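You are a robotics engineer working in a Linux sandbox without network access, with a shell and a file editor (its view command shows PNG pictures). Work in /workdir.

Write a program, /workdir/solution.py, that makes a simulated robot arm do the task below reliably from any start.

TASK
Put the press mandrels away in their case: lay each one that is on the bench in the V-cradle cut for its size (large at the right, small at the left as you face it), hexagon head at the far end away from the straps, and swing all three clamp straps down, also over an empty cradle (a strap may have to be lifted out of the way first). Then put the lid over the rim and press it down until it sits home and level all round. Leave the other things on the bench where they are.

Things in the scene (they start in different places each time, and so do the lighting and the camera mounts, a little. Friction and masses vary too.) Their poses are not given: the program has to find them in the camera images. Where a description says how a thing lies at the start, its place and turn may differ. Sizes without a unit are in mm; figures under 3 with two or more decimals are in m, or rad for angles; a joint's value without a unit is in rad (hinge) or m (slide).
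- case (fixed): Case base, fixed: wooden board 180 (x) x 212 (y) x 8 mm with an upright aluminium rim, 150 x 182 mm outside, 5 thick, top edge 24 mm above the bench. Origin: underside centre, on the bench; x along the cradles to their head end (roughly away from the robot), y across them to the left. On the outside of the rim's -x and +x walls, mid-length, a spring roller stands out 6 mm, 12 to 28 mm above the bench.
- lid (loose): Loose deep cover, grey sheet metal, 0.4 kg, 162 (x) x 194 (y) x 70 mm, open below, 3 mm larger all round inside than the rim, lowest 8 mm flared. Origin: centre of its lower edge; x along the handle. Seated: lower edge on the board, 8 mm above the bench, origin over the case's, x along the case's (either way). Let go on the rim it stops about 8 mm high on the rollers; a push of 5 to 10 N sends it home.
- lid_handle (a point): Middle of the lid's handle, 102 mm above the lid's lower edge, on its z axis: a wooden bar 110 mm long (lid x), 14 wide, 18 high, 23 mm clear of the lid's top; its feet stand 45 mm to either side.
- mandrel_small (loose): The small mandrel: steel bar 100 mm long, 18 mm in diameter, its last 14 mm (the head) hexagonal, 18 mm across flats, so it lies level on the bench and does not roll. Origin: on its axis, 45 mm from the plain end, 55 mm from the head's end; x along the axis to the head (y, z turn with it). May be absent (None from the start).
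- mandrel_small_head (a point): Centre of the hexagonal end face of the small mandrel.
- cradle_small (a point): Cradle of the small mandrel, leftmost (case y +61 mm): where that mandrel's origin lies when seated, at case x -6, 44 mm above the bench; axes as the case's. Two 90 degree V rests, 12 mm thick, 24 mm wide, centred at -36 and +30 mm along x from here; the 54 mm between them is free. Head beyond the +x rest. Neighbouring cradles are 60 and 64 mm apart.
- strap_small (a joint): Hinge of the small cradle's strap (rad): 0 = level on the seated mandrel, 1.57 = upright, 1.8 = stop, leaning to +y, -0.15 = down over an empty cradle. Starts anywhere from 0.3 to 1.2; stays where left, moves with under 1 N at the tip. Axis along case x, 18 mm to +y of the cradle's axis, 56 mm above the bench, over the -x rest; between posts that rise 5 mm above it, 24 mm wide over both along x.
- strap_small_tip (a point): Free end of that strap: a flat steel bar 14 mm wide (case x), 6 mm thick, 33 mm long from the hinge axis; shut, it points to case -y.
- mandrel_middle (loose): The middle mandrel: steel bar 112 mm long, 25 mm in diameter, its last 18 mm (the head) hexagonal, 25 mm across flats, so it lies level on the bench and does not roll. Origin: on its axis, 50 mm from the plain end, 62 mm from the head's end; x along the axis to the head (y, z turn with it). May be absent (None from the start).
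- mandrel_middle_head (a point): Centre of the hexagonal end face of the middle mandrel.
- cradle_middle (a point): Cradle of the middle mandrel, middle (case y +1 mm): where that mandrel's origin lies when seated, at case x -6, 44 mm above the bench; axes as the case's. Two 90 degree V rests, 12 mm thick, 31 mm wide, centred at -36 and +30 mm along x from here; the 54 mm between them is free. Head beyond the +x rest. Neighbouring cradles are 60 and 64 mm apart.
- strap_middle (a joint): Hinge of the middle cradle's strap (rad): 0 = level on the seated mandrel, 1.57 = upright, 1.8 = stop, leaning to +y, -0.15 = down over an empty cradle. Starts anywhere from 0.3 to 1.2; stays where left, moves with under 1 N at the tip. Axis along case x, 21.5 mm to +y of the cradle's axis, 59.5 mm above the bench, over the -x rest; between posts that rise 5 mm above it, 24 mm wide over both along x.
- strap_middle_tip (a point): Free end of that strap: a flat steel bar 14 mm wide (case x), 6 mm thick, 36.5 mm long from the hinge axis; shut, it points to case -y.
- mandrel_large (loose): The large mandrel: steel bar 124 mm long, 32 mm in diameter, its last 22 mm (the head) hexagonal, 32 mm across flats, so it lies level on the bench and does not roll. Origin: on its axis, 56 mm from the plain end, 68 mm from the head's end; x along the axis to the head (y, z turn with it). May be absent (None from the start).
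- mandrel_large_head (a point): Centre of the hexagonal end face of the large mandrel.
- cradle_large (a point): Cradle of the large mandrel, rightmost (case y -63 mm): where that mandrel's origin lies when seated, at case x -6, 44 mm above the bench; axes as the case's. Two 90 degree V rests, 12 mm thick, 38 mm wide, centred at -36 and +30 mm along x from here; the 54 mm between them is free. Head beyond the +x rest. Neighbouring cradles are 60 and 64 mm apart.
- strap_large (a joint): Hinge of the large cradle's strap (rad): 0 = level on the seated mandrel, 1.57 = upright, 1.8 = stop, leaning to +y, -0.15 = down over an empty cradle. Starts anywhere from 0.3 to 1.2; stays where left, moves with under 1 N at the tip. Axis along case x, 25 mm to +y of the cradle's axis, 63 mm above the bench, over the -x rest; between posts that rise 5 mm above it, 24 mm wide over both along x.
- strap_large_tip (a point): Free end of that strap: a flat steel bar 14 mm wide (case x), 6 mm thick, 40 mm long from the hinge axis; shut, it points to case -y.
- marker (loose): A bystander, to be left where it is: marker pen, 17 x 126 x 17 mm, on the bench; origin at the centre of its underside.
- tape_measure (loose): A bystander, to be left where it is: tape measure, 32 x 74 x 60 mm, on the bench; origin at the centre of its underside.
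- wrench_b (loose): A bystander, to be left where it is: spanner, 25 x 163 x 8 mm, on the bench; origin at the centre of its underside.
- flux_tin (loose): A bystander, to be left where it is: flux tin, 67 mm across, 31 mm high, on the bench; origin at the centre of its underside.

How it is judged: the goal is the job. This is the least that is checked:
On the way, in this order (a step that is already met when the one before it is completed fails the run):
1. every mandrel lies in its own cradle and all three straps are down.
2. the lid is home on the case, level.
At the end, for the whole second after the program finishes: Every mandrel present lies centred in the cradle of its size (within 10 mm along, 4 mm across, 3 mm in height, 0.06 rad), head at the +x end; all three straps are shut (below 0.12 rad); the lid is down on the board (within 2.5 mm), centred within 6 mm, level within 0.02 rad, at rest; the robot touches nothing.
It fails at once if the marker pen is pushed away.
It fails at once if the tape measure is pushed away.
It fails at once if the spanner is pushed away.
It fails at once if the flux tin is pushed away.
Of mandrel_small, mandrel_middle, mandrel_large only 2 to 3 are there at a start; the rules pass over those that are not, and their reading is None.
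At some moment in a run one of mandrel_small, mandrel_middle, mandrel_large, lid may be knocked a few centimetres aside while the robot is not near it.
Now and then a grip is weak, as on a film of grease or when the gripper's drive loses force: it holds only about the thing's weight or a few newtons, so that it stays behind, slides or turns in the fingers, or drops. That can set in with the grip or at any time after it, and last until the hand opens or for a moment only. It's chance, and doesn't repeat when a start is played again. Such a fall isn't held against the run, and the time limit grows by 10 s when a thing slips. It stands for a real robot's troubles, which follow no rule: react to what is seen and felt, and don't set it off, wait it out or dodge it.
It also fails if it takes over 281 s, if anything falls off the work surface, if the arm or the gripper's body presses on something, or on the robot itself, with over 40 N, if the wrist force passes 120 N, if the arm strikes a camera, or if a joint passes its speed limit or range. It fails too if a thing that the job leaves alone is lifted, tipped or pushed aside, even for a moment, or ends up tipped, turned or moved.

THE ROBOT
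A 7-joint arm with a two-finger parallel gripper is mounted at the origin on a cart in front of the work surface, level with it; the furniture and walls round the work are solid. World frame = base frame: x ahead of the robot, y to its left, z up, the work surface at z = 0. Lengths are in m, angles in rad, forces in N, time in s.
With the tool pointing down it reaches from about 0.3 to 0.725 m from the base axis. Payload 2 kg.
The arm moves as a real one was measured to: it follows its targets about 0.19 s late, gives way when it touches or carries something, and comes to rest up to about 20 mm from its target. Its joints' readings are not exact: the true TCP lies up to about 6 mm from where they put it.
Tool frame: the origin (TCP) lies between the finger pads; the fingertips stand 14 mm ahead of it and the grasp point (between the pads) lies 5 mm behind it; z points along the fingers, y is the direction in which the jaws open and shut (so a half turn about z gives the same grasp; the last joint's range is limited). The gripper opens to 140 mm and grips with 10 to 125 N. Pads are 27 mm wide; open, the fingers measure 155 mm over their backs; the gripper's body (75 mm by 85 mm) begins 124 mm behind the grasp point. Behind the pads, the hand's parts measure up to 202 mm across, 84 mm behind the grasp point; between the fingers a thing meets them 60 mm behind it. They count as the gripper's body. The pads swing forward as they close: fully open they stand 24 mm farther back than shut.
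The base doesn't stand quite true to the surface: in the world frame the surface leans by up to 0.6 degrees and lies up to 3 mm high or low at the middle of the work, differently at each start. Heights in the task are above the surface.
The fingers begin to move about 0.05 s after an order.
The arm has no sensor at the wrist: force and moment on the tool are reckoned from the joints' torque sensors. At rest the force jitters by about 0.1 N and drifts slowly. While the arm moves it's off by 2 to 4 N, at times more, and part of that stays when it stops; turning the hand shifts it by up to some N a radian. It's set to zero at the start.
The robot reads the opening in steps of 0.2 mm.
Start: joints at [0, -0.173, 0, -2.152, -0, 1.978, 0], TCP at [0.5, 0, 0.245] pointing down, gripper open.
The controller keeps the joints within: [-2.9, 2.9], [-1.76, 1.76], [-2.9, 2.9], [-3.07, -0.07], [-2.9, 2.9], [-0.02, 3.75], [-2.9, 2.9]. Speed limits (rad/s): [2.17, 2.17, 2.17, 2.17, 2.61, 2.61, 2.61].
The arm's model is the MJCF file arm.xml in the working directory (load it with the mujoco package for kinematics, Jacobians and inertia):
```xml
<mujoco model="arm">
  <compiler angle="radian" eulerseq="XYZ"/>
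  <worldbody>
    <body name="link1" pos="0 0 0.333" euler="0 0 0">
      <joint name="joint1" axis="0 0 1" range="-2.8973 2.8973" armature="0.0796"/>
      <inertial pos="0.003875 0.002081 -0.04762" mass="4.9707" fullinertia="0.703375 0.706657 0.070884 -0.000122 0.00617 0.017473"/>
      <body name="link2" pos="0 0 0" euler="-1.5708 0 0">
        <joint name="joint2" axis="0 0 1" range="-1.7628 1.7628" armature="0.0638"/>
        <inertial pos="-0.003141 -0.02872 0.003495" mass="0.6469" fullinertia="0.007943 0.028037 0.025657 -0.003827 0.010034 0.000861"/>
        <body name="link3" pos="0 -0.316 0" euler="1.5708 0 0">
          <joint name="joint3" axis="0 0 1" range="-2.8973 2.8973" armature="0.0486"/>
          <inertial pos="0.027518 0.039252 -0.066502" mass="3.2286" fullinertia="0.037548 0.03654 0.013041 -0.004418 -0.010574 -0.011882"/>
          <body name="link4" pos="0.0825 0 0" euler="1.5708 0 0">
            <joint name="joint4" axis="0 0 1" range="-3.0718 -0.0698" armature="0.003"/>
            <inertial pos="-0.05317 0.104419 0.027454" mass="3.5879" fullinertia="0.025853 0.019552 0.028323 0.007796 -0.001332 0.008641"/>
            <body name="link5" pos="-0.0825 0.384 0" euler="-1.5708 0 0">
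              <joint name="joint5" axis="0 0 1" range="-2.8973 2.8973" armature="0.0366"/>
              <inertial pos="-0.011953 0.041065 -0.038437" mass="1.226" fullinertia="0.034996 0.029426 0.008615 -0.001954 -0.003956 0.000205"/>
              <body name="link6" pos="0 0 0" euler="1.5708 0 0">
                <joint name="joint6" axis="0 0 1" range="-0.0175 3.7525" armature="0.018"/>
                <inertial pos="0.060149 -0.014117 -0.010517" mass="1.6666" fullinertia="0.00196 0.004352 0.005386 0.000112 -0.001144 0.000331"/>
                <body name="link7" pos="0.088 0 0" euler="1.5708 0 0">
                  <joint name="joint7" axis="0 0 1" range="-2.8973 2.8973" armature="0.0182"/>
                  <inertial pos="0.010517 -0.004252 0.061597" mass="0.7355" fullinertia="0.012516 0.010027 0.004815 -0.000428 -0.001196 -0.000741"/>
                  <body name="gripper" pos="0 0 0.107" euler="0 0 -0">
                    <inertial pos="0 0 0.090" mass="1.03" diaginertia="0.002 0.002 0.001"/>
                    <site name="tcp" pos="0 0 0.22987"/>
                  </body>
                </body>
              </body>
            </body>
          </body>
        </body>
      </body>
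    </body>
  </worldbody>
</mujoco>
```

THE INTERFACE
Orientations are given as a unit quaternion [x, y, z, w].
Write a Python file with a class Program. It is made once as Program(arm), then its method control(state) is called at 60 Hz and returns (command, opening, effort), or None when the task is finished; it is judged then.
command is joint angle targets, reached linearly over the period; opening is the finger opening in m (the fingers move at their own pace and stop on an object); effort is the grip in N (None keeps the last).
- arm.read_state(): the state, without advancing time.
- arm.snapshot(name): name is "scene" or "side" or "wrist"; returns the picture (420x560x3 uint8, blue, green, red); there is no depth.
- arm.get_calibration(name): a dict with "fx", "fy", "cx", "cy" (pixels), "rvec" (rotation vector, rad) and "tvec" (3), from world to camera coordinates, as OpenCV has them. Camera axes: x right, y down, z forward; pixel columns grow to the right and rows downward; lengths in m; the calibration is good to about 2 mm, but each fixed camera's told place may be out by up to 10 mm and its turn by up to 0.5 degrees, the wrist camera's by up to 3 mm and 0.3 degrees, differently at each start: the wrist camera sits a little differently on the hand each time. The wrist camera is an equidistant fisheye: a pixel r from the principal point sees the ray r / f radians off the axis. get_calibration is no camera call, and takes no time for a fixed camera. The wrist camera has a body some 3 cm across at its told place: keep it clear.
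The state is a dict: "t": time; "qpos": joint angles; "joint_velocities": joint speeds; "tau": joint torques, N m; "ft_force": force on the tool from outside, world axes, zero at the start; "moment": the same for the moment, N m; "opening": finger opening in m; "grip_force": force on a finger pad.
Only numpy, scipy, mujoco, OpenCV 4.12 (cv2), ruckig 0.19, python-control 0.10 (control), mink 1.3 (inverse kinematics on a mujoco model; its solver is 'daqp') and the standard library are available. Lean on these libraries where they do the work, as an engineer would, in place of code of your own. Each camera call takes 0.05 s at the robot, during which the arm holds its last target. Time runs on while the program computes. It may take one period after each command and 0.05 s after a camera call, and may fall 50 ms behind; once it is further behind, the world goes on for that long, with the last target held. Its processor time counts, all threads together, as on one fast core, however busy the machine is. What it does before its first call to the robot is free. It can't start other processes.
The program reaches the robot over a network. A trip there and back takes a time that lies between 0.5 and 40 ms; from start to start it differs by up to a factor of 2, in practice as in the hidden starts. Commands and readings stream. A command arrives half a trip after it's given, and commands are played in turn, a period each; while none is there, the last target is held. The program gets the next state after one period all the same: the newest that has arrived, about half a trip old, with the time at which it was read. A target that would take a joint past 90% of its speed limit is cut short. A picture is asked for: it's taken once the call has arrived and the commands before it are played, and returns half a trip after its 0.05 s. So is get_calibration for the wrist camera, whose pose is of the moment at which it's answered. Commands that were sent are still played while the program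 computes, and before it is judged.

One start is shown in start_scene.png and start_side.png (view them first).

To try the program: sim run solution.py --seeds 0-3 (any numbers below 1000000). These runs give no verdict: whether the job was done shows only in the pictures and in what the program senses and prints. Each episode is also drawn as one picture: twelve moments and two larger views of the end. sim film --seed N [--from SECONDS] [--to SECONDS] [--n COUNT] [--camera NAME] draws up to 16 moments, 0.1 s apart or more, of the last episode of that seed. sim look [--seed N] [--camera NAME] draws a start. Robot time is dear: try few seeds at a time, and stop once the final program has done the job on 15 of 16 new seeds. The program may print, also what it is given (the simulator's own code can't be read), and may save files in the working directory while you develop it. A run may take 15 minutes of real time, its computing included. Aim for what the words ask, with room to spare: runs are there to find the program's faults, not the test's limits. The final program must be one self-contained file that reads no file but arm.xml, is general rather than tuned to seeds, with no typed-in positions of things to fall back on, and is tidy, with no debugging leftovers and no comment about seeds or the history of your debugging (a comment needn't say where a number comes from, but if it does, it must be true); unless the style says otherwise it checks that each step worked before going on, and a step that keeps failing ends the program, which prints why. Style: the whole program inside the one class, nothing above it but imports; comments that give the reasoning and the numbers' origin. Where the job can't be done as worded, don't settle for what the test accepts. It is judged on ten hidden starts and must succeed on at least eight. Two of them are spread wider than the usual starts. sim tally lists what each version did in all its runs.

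View /workdir/start_scene.png

View /workdir/start_side.png

```bash
cd /workdir; ls -la; sim --help; sim run --help; sim look --help; sim film --help; nproc; python -V; pip list 2>/dev/null
```

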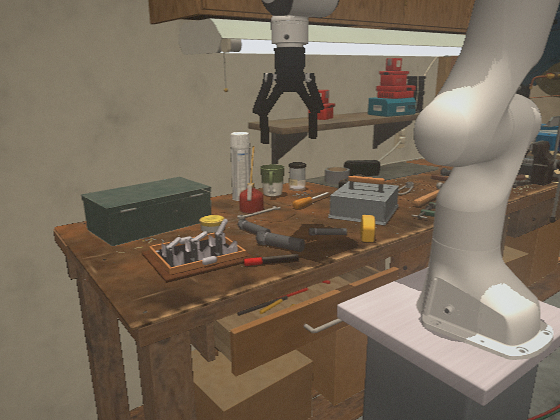

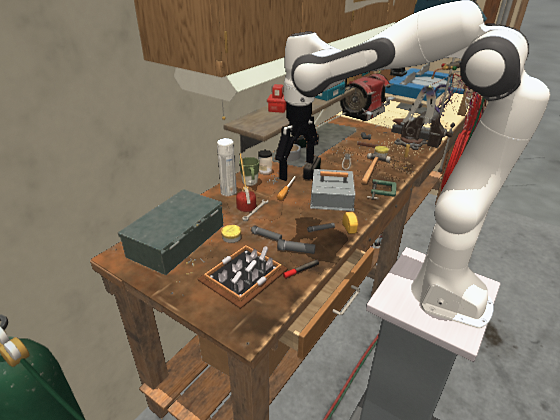

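```text
total 736
drwxr-xr-x  3 agent agent   4096 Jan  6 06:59 .
drwxr-xr-x 23 root  root    4096 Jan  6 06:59 ..
-rw-r--r--  1 agent agent   2537 Jan  1  1970 arm.xml
drwxr-xr-x  2 agent agent   4096 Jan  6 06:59 pics
-rw-r--r--  1 agent agent 380818 Jan  1  1970 start_scene.png
-rw-r--r--  1 agent agent 355661 Jan  1  1970 start_side.png
usage: sim [-h] {run,look,film,tally} ...

positional arguments:
  {run,look,film,tally}

options:
  -h, --help            show this help message and exit
usage: sim run [-h] [--seeds SEEDS] [--film] program

positional arguments:
  program

options:
  -h, --help     show this help message and exit
  --seeds SEEDS
  --film
usage: sim look [-h] [--seed SEED] [--camera CAMERA]

options:
  -h, --help       show this help message and exit
  --seed SEED
  --camera CAMERA
usage: sim film [-h] [--seed SEED] [--from START] [--to STOP] [--n N]
                [--camera CAMERA]

options:
  -h, --help       show this help message and exit
  --seed SEED
  --from START
  --to STOP
  --n N
  --camera CAMERA
4
Python 3.13.15
```

```bash
cd /workdir; for s in 0 1 2 3 4 5; do for c in wrist side; do sim look --seed $s --camera $c; done; done; ls -la pics; python -c "import cv2, mujoco, scipy, numpy; print(cv2.__version__, mujoco.__version__, scipy.__version__, numpy.__version__)"; python -c "import matplotlib"; sim tally
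```

```text
picture: /workdir/pics/look_1.png
picture: /workdir/pics/look_2.png
picture: /workdir/pics/look_3.png
picture: /workdir/pics/look_4.png
picture: /workdir/pics/look_5.png
picture: /workdir/pics/look_6.png
picture: /workdir/pics/look_7.png
picture: /workdir/pics/look_8.png
picture: /workdir/pics/look_9.png
picture: /workdir/pics/look_10.png
picture: /workdir/pics/look_11.png
picture: /workdir/pics/look_12.png
total 4348
drwxr-xr-x 2 agent agent   4096 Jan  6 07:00 .
drwxr-xr-x 3 agent agent   4096 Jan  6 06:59 ..
-rw-r--r-- 1 agent agent 375485 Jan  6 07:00 look_1.png
-rw-r--r-- 1 agent agent 347653 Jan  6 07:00 look_10.png
-rw-r--r-- 1 agent agent 393723 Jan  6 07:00 look_11.png
-rw-r--r-- 1 agent agent 365448 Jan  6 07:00 look_12.png
-rw-r--r-- 1 agent agent 351733 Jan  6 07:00 look_2.png
-rw-r--r-- 1 agent agent 373813 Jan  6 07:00 look_3.png
-rw-r--r-- 1 agent agent 354142 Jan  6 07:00 look_4.png
-rw-r--r-- 1 agent agent 381398 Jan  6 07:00 look_5.png
-rw-r--r-- 1 agent agent 356980 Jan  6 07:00 look_6.png
-rw-r--r-- 1 agent agent 379451 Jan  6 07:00 look_7.png
-rw-r--r-- 1 agent agent 355038 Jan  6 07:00 look_8.png
-rw-r--r-- 1 agent agent 382501 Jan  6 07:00 look_9.png
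4.12.0 3.10.0 1.16.1 2.3.5
no runs yet
```

```bash
cd /workdir; python -c "
import cv2,numpy as np
I=[cv2.imread(f'pics/look_{i}.png') for i in range(1,13)]
print(I[0].shape)
cv2.imwrite('w.png',np.vstack([np.hstack(I[0:6:2]),np.hstack(I[6::2])]))
cv2.imwrite('s.png',np.vstack([np.hstack(I[1:6:2]),np.hstack(I[7::2])]))
"
```

View /workdir/w.png

View /workdir/s.png

```text
(420, 560, 3)
```

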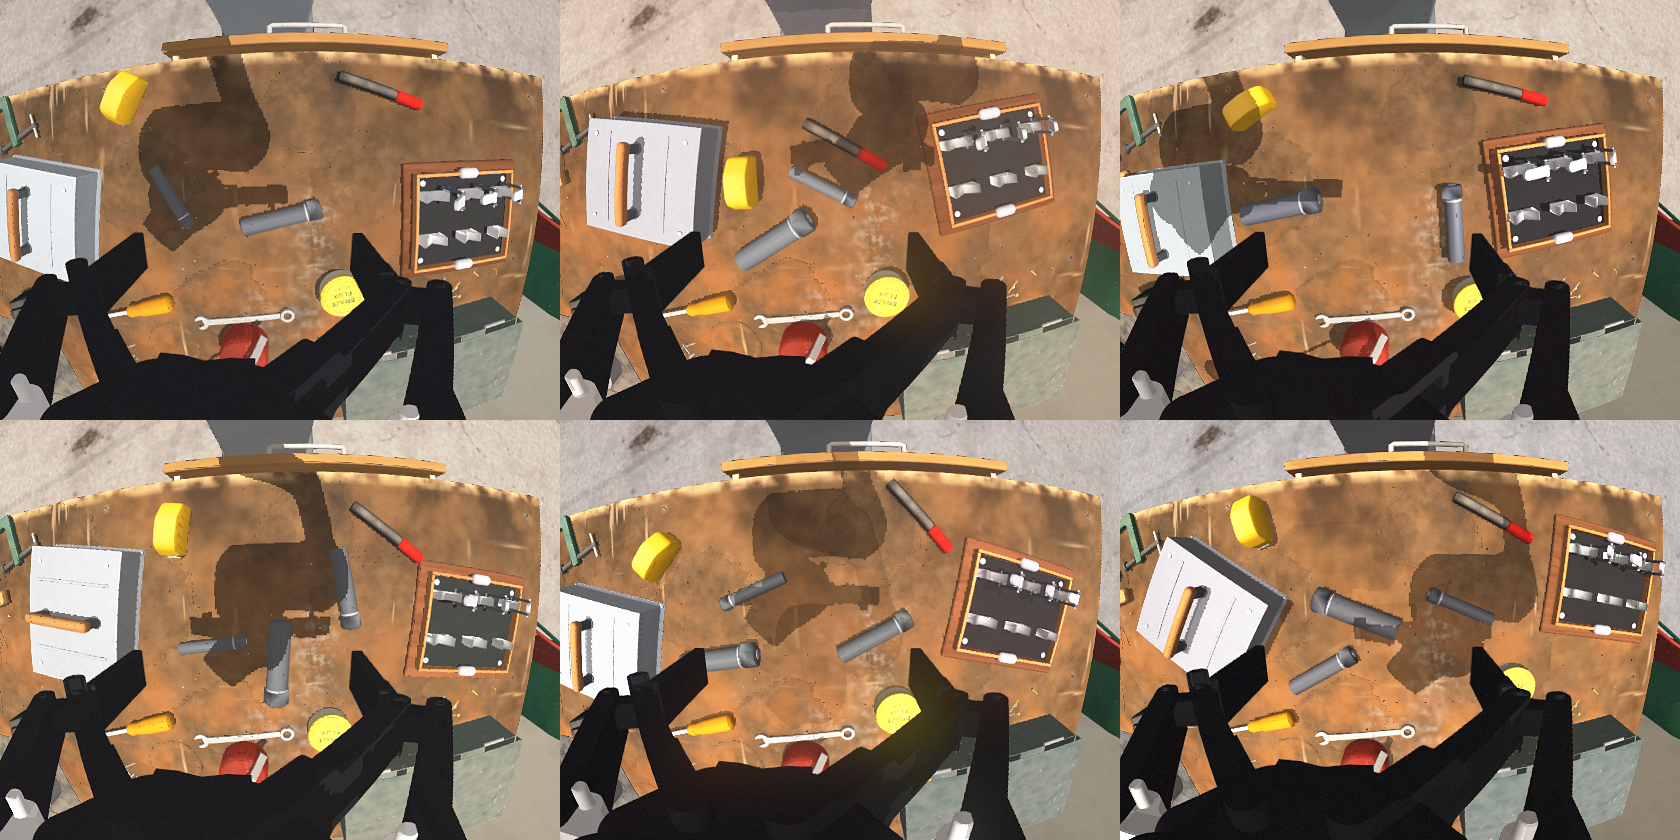

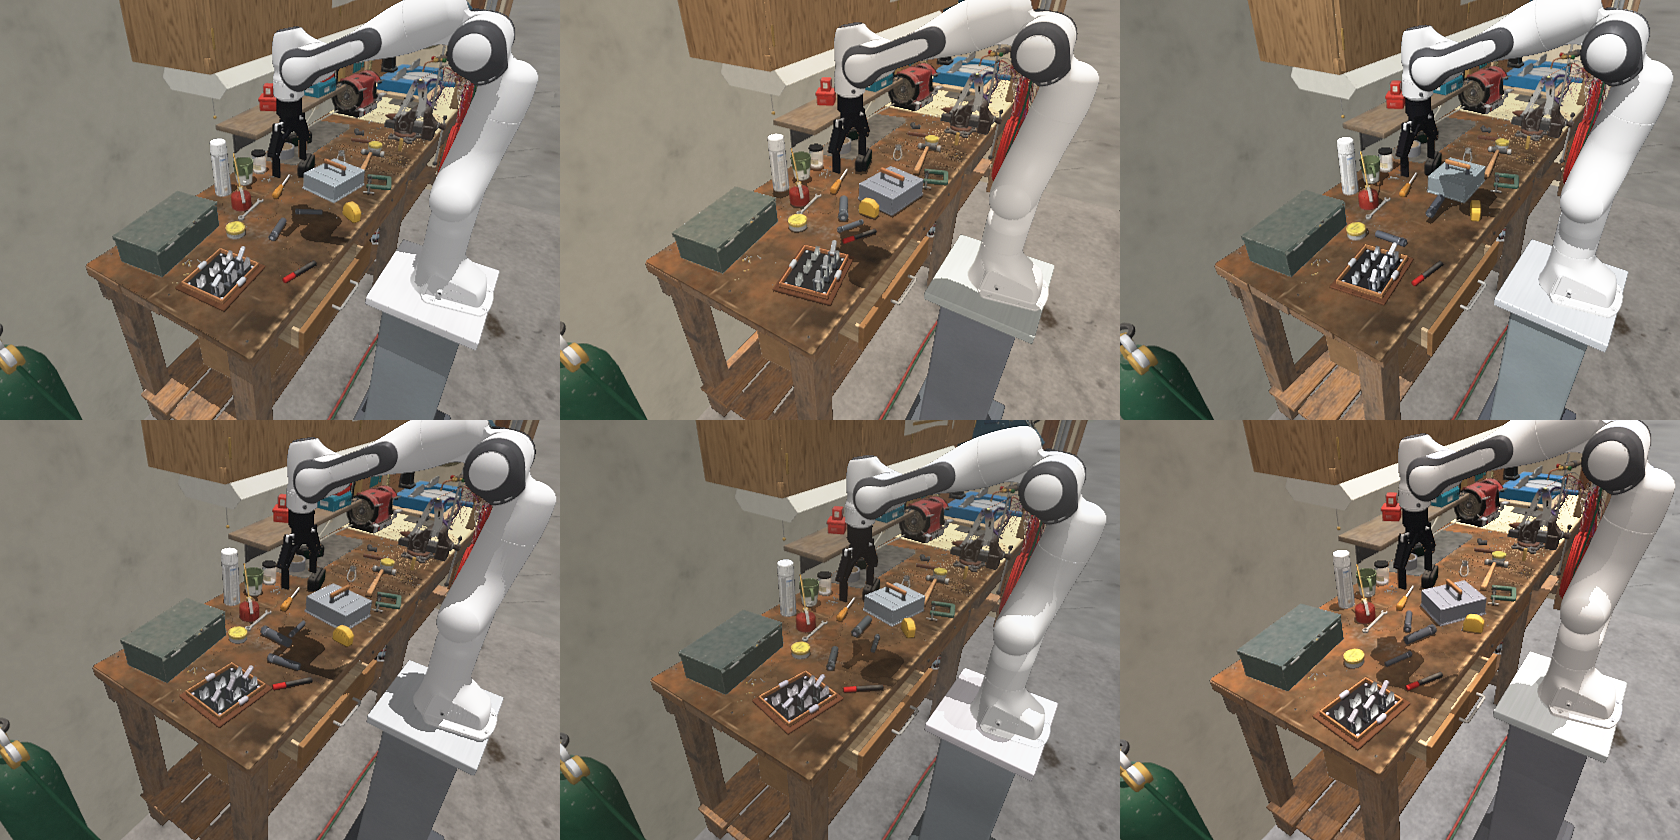

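```bash
mkdir -p /workdir/dev /workdir/data; cd /workdir; cat > dev/explore1.py <<'EOF'
import numpy as np, mujoco, cv2, pickle, time
from scipy.spatial.transform import Rotation as Rot
class Program:
    def __init__(s, arm):
        s.arm=arm; s.m=mujoco.MjModel.from_xml_path('arm.xml'); s.d=mujoco.MjData(s.m)
        s.st=arm.read_state(); s.q=np.array(s.st['qpos']); s.q0=s.q.copy(); s.op=0.14
        s.log=[]; s.shots=[]; s.g=s.run()
    def fk(s,q):
        s.d.qpos[:]=q; mujoco.mj_kinematics(s.m,s.d); mujoco.mj_comPos(s.m,s.d)
        return s.d.site_xpos[0].copy(), s.d.site_xmat[0].reshape(3,3).copy()
    def ik(s,p,R,q):
        q=q.copy(); J=np.zeros((6,7))
        for i in range(50):
            p0,R0=s.fk(q); mujoco.mj_jacSite(s.m,s.d,J[:3],J[3:],0)
            e=np.r_[p-p0,Rot.from_matrix(R@R0.T).as_rotvec()]
            Jp=J.T@np.linalg.inv(J@J.T+1e-5*np.eye(6))
            n=np.zeros(7); n[2]=-q[2]
            q+=Jp@e+0.3*(np.eye(7)-Jp@J)@n
            if np.abs(e).max()<1e-5: break
        return q
    def down(s,yaw): return Rot.from_euler('z',yaw).as_matrix()@np.diag([1,-1,-1.])
    def go(s,p,yaw,T=2.0,w=1.0):
        q1=s.ik(np.array(p),s.down(yaw),s.q); q0=s.q.copy(); n=int(T*60)
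        for i in range(n):
            u=(i+1)/n; s.q=q0+(q1-q0)*(10*u**3-15*u**4+6*u**5); yield
        for i in range(int(w*60)): yield
        pp,R=s.fk(s.st['qpos']); print('goal',p,'err mm',np.round((pp-p)*1e3,1),'dq',np.round((s.st['qpos']-s.q)*1e3,1),'F',np.round(s.st['ft_force'],1))
    def shot(s):
        im=s.arm.snapshot('wrist'); c=s.arm.get_calibration('wrist'); st=s.arm.read_state()
        p,R=s.fk(st['qpos']); Rc=cv2.Rodrigues(np.array(c['rvec'],float))[0]; C=-Rc.T@np.ravel(c['tvec'])
        print('cam in tool',np.round(R.T@(C-p)*1e3,2),np.round(Rot.from_matrix(R.T@Rc.T).as_rotvec(degrees=True),3),st['t'],st['opening'])
        s.shots.append((im,c,st))
    def run(s):
        print(s.st); print(s.fk(s.q))
        for n in('scene','side','wrist'): print(n,s.arm.get_calibration(n))
        yield
        s.shot()
        for p,y in [((.5,0,.15),0),((.52,.27,.2),0),((.52,.27,.13),0),((.52,.27,.13),1.57),((.46,.27,.13),0),((.52,.27,.3),0),((.52,-.27,.25),0),((.52,-.27,.18),0),((.5,0,.12),1.5),((.5,0,.12),-1.5),((.5,0,.2),0)]:
            yield from s.go(p,y); s.shot()
        for op in (0.1,0.06,0.03,0.0):
            s.op=op
            for i in range(50): yield
            s.shot()
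        for dx in (0.001,0.002,0.003,0.004,0.006,0.008,0.004,0.0):
            yield from s.go((.5+dx,dx,.2+dx),0,0.2,0.6)
        pickle.dump((s.log,s.shots),open('data/ex1_%d.pkl'%(time.time()%1e6),'wb'))
    def control(s,st):
        s.st=st
        try: next(s.g)
        except StopIteration: return None
        s.log.append((st,s.q.copy(),s.op))
        return s.q,s.op,40
EOF
time sim run dev/explore1.py --seeds 3; ls data
```

```text
seed 3: stopped at 19.35 s: the arm or the gripper's body pressed on something with over 40 N (arm wrist2 on wall_cabinets_c2) (19.35 s)
  peaks (forces smoothed over 0.04 s; joint_speed as a share of its limit): {'wrist_N': 7.56, 'joint_speed': 0.57}
  printed:
    {'t': 0.0, 'qpos': array([ 4.37781930e-06, -1.68370212e-01, -1.41704904e-06, -2.15199298e+00,
            1.24582779e-05,  1.97843670e+00,  4.50554634e-06]), 'joint_velocities': array([ 6.57875519e-05,  9.08803587e-04, -2.55291304e-04, -8.53101206e-04,
            1.04745886e-05, -8.93248215e-04, -2.02367288e-04]), 'tau': array([ -0.05925661, -26.66193965,  -0.25897434,  24.28303459,
             0.64975617,   2.70570206,   0.06935787]), 'ft_force': array([0., 0., 0.]), 'moment': array([-0.00169577, -0.00235742, -0.00360491]), 'grip_force': 0.0, 'opening': 0.139986}
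    (array([4.99470564e-01, 9.42521752e-06, 2.42543114e-01]), array([[ 9.99986552e-01, -5.31090603e-06, -5.18604653e-03],
           [-5.21298305e-06, -1.00000000e+00,  1.88955270e-05],
           [-5.18604663e-03, -1.88682382e-05, -9.99986552e-01]]))
    scene {'fx': 451.1877964015238, 'fy': 451.1877964015238, 'cx': 280.96648913618156, 'cy': 208.5106453909438, 'rvec': array([ 1.01797667, -1.90038822,  1.43052192]), 'tvec': array([0.33461019, 0.2081446 , 0.81849285])}
    side {'fx': 397.4447833288054, 'fy': 397.4447833288054, 'cx': 283.6896254427372, 'cy': 209.81353976113175, 'rvec': array([ 0.79087959, -2.42665904,  1.3046191 ]), 'tvec': array([0.45061392, 0.22122301, 1.16294284])}
    wrist {'fx': 325.19226210127806, 'fy': 325.19226210127806, 'cx': 281.34796037584874, 'cy': 206.9025124386112, 'rvec': array([-2.10360274, -2.10589772, -0.23330867]), 'tvec': array([-0.02455674, -0.51511527,  0.34944399])}
    cam in tool [ -74.49  -25.05 -210.83] [-10.163  10.167 -89.645] 0.0667 0.139986
    goal (0.5, 0, 0.15) err mm [-2.7  0.  -1.6] dq [  0.    7.3   0.    7.8  -0.  -15.7   0. ] F [-0.1 -1.5 -1.7]
    cam in tool [ -74.49  -25.05 -210.82] [-10.163  10.166 -89.646] 3.125 0.139986
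    goal (0.52, 0.27, 0.2) err mm [-0.  -1.2 -6.3] dq [  3.  -10.5  -8.1 -33.9   7.8  38.6 -26.5] F [ 0.8 -0.5 -2.3]
    cam in tool [ -74.49  -25.05 -210.83] [-10.163  10.167 -89.645] 6.175 0.139986
    goal (0.52, 0.27, 0.13) err mm [-2.1 -1.1 -1.9] dq [-12.6   8.    9.4   9.1   7.1 -15.8 -25.4] F [-0.1 -0.9 -1.3]
    cam in tool [ -74.49  -25.06 -210.83] [-10.163  10.167 -89.646] 9.225 0.139986
    goal (0.52, 0.27, 0.13) err mm [-3.3  0.8 -2.1] dq [  8.1   7.8  -8.2   8.7  11.2 -15.7  17.9] F [-2.  -0.8 -1.9]
    cam in tool [ -74.49  -25.05 -210.83] [-10.162  10.166 -89.645] 12.2833 0.139986
    goal (0.46, 0.27, 0.13) err mm [ 3.1 -1.  -7.4] dq [-13.1  33.7   9.5  27.3  -1.9 -14.6 -22.5] F [-0.4 -0.2 -2.1]
    cam in tool [ -74.49  -25.05 -210.82] [-10.163  10.166 -89.645] 15.3333 0.139986
    goal (0.52, 0.27, 0.3) err mm [-0.5  3.1 -6.8] dq [ 16.8 -10.8 -10.5 -34.3  -2.2  37.2  25.9] F [ 0.2  0.6 -1. ]
    cam in tool [ -74.49  -25.05 -210.82] [-10.163  10.167 -89.646] 18.3833 0.139986
seed 3 drawn, picture: /workdir/pics/film_1_3.png
1 run

real	0m23.728s
user	0m0.026s
sys	0m0.007s
```

View /workdir/pics/film_1_3.png

```bash
cd /workdir; sim film --seed 3 --from 18.4 --to 19.35 --n 4 --camera side; sim film --seed 3 --from 18.4 --to 19.35 --n 4 --camera scene; sim look --camera foo
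```

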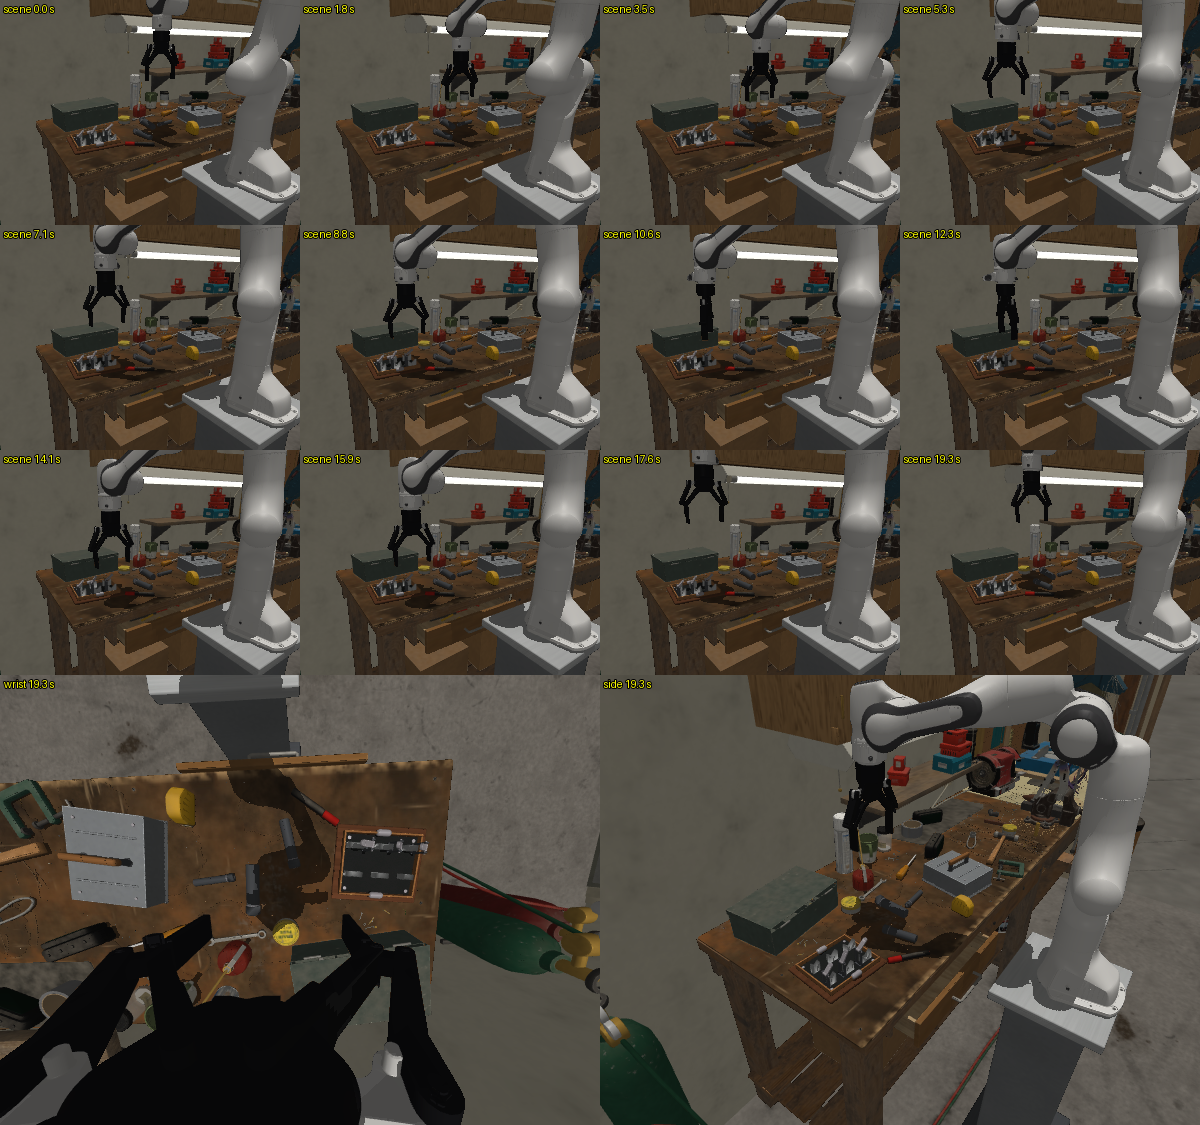

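```text
picture: /workdir/pics/part_0_3.png
picture: /workdir/pics/part_1_3.png
refused: cameras: scene, side, wrist
```

```bash
cd /workdir; sim look --seed 3 --camera scene; python -c "
import cv2,numpy as np
a=cv2.imread('pics/look_13.png');b=cv2.imread('pics/look_8.png')
cv2.imwrite('s.png',np.vstack([cv2.resize(x[:230,100:500],None,fx=3,fy=3) for x in (a,b)]))
"; ls pics
```

View /workdir/s.png

```text
picture: /workdir/pics/look_14.png
film_1_3.png
look_1.png
look_10.png
look_11.png
look_12.png
look_14.png
look_2.png
look_3.png
look_4.png
look_5.png
look_6.png
look_7.png
look_8.png
look_9.png
part_0_3.png
part_1_3.png
[ WARN:0@0.006] global loadsave.cpp:275 findDecoder imread_('pics/look_13.png'): can't open/read file: check file path/integrity
Traceback (most recent call last):
  File "<string>", line 4, in <module>
    cv2.imwrite('s.png',np.vstack([cv2.resize(x[:230,100:500],None,fx=3,fy=3) for x in (a,b)]))
                                              ~^^^^^^^^^^^^^^
TypeError: 'NoneType' object is not subscriptable
```

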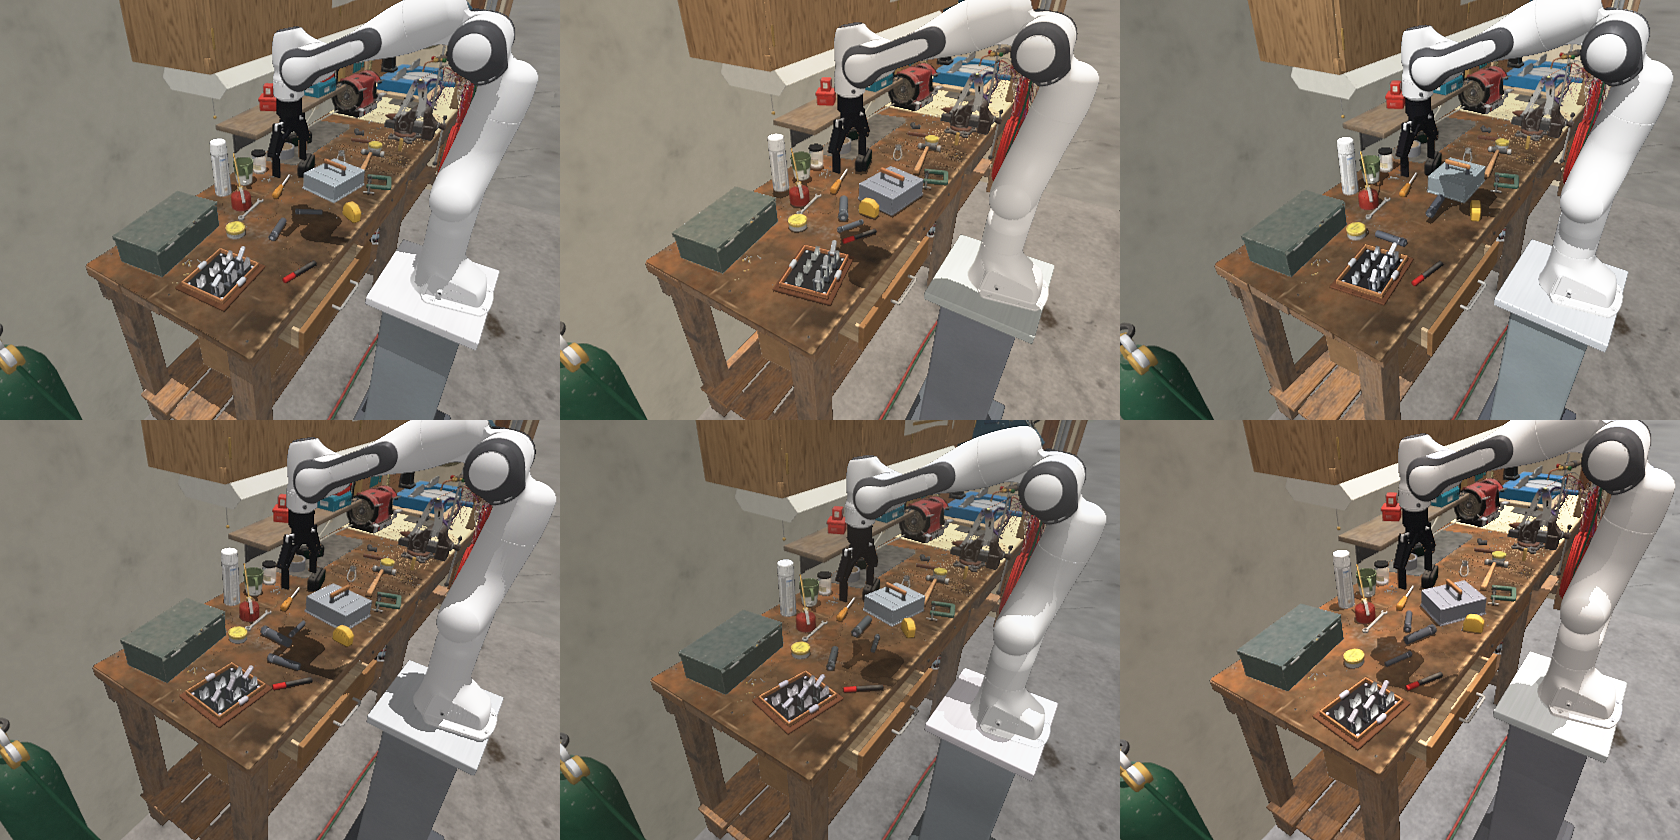

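```bash
cd /workdir; python -c "
import cv2,numpy as np
a=cv2.imread('pics/look_14.png');b=cv2.imread('pics/look_8.png')
cv2.imwrite('s.png',np.vstack([cv2.resize(x[:230,100:500],None,fx=3,fy=3) for x in (a,b)]))
"
```

View /workdir/s.png

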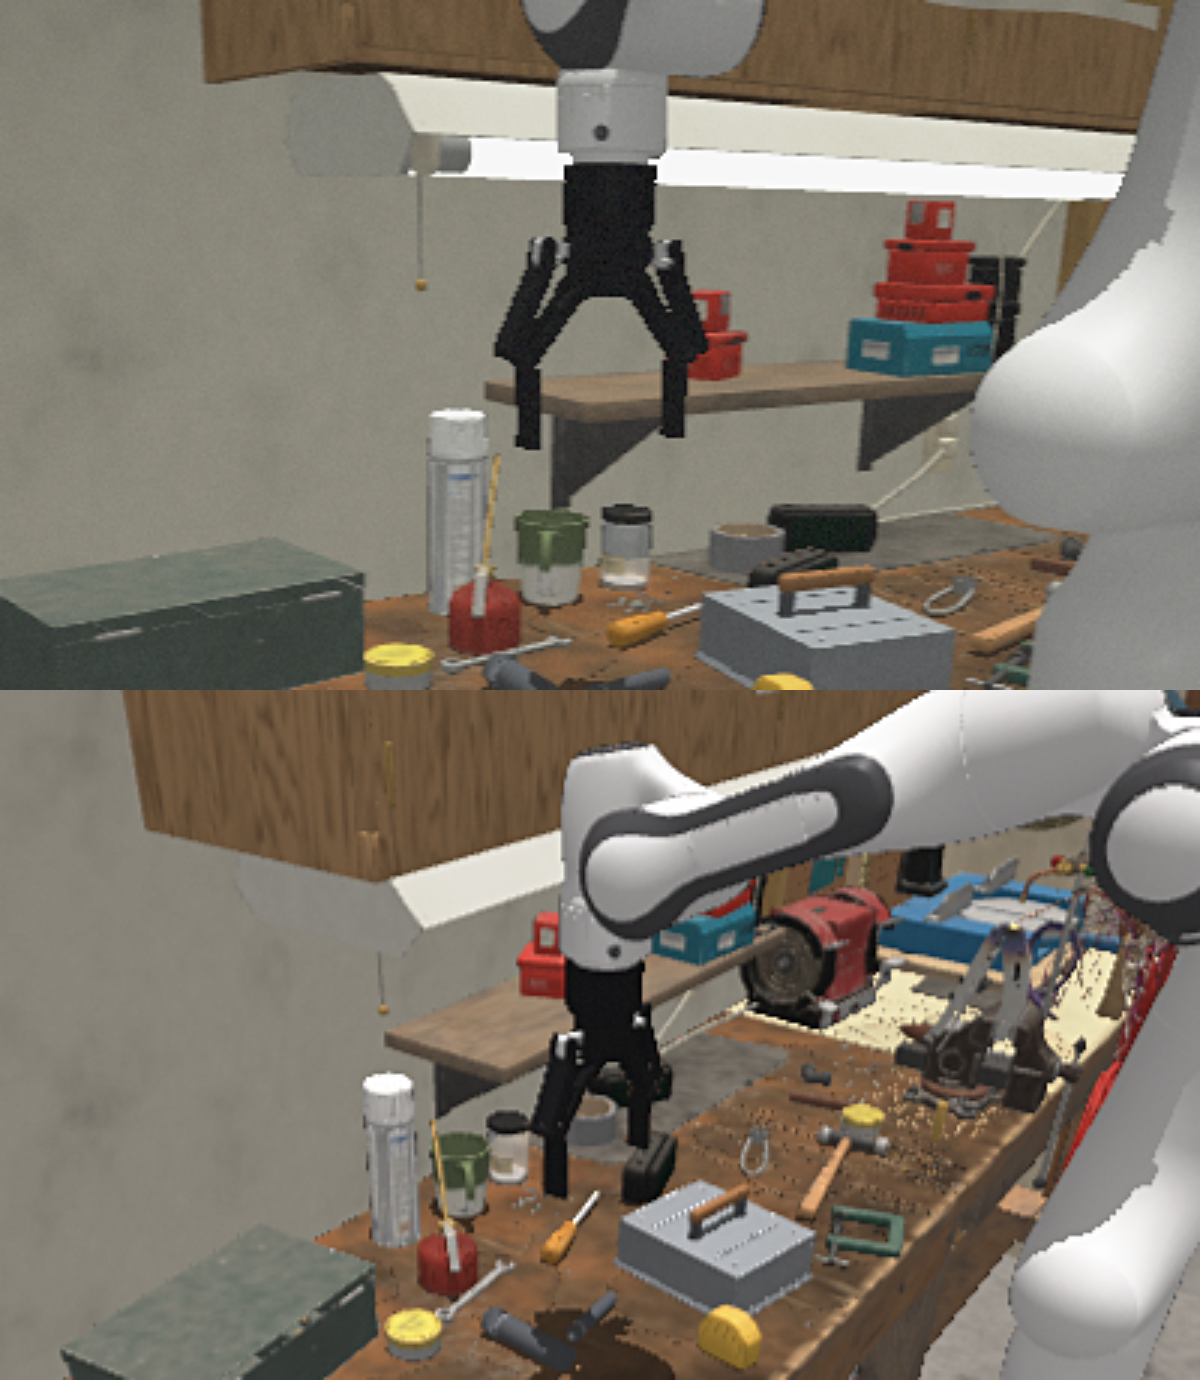

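```bash
cd /workdir; cat > dev/tri.py <<'EOF'
import cv2,numpy as np
A=dict(f=451.1878,c=(280.966,208.51),r=[ 1.01797667, -1.90038822,  1.43052192],t=[0.33461019, 0.2081446 , 0.81849285])
B=dict(f=397.4448,c=(283.69,209.81),r=[ 0.79087959, -2.42665904,  1.3046191 ],t=[0.45061392, 0.22122301, 1.16294284])
def ray(c,u):
    R=cv2.Rodrigues(np.array(c['r']))[0]; C=-R.T@c['t']; d=R.T@np.array([(u[0]-c['c'][0])/c['f'],(u[1]-c['c'][1])/c['f'],1]); return C,d/np.linalg.norm(d)
def tri(a,b):
    C1,d1=ray(A,(a[0]/3+100,a[1]/3));C2,d2=ray(B,(b[0]/3+100,(b[1]-690)/3))
    t=np.linalg.lstsq(np.c_[d1,-d2],C2-C1,rcond=None)[0]; return np.round((C1+t[0]*d1+C2+t[1]*d2)/2,3),round(np.linalg.norm(C1+t[0]*d1-C2-t[1]*d2),3)
print(ray(A,(0,0))[0],ray(B,(0,0))[0])
for n,a,b in [('cab back',(205,82),(146,828)),('cab front',(350,66),(380,880)),('lamp front',(413,132),(424,928)),('pull',(421,286),(383,1009)),('shelf',(585,405),(497,1075)),('can',(457,412),(388,1082)),('oil spout',(497,456),(433,1120)),('box',(363,574),(375,1268))]: print(n,tri(a,b))
EOF
python dev/tri.py
```

```text
[-0.40648308  0.69102797  0.42716572] [-0.11374755  0.95619766  0.82290711]
cab back (array([0.954, 0.161, 0.558]), np.float64(0.009))
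cab front (array([0.646, 0.156, 0.551]), np.float64(0.015))
lamp front (array([0.64 , 0.105, 0.502]), np.float64(0.009))
pull (array([0.779, 0.02 , 0.37 ]), np.float64(0.01))
shelf (array([ 0.76 , -0.163,  0.243]), np.float64(0.0))
can (array([ 0.867, -0.073,  0.232]), np.float64(0.01))
oil spout (array([ 0.808, -0.088,  0.191]), np.float64(0.01))
box (array([0.723, 0.119, 0.106]), np.float64(0.008))
```

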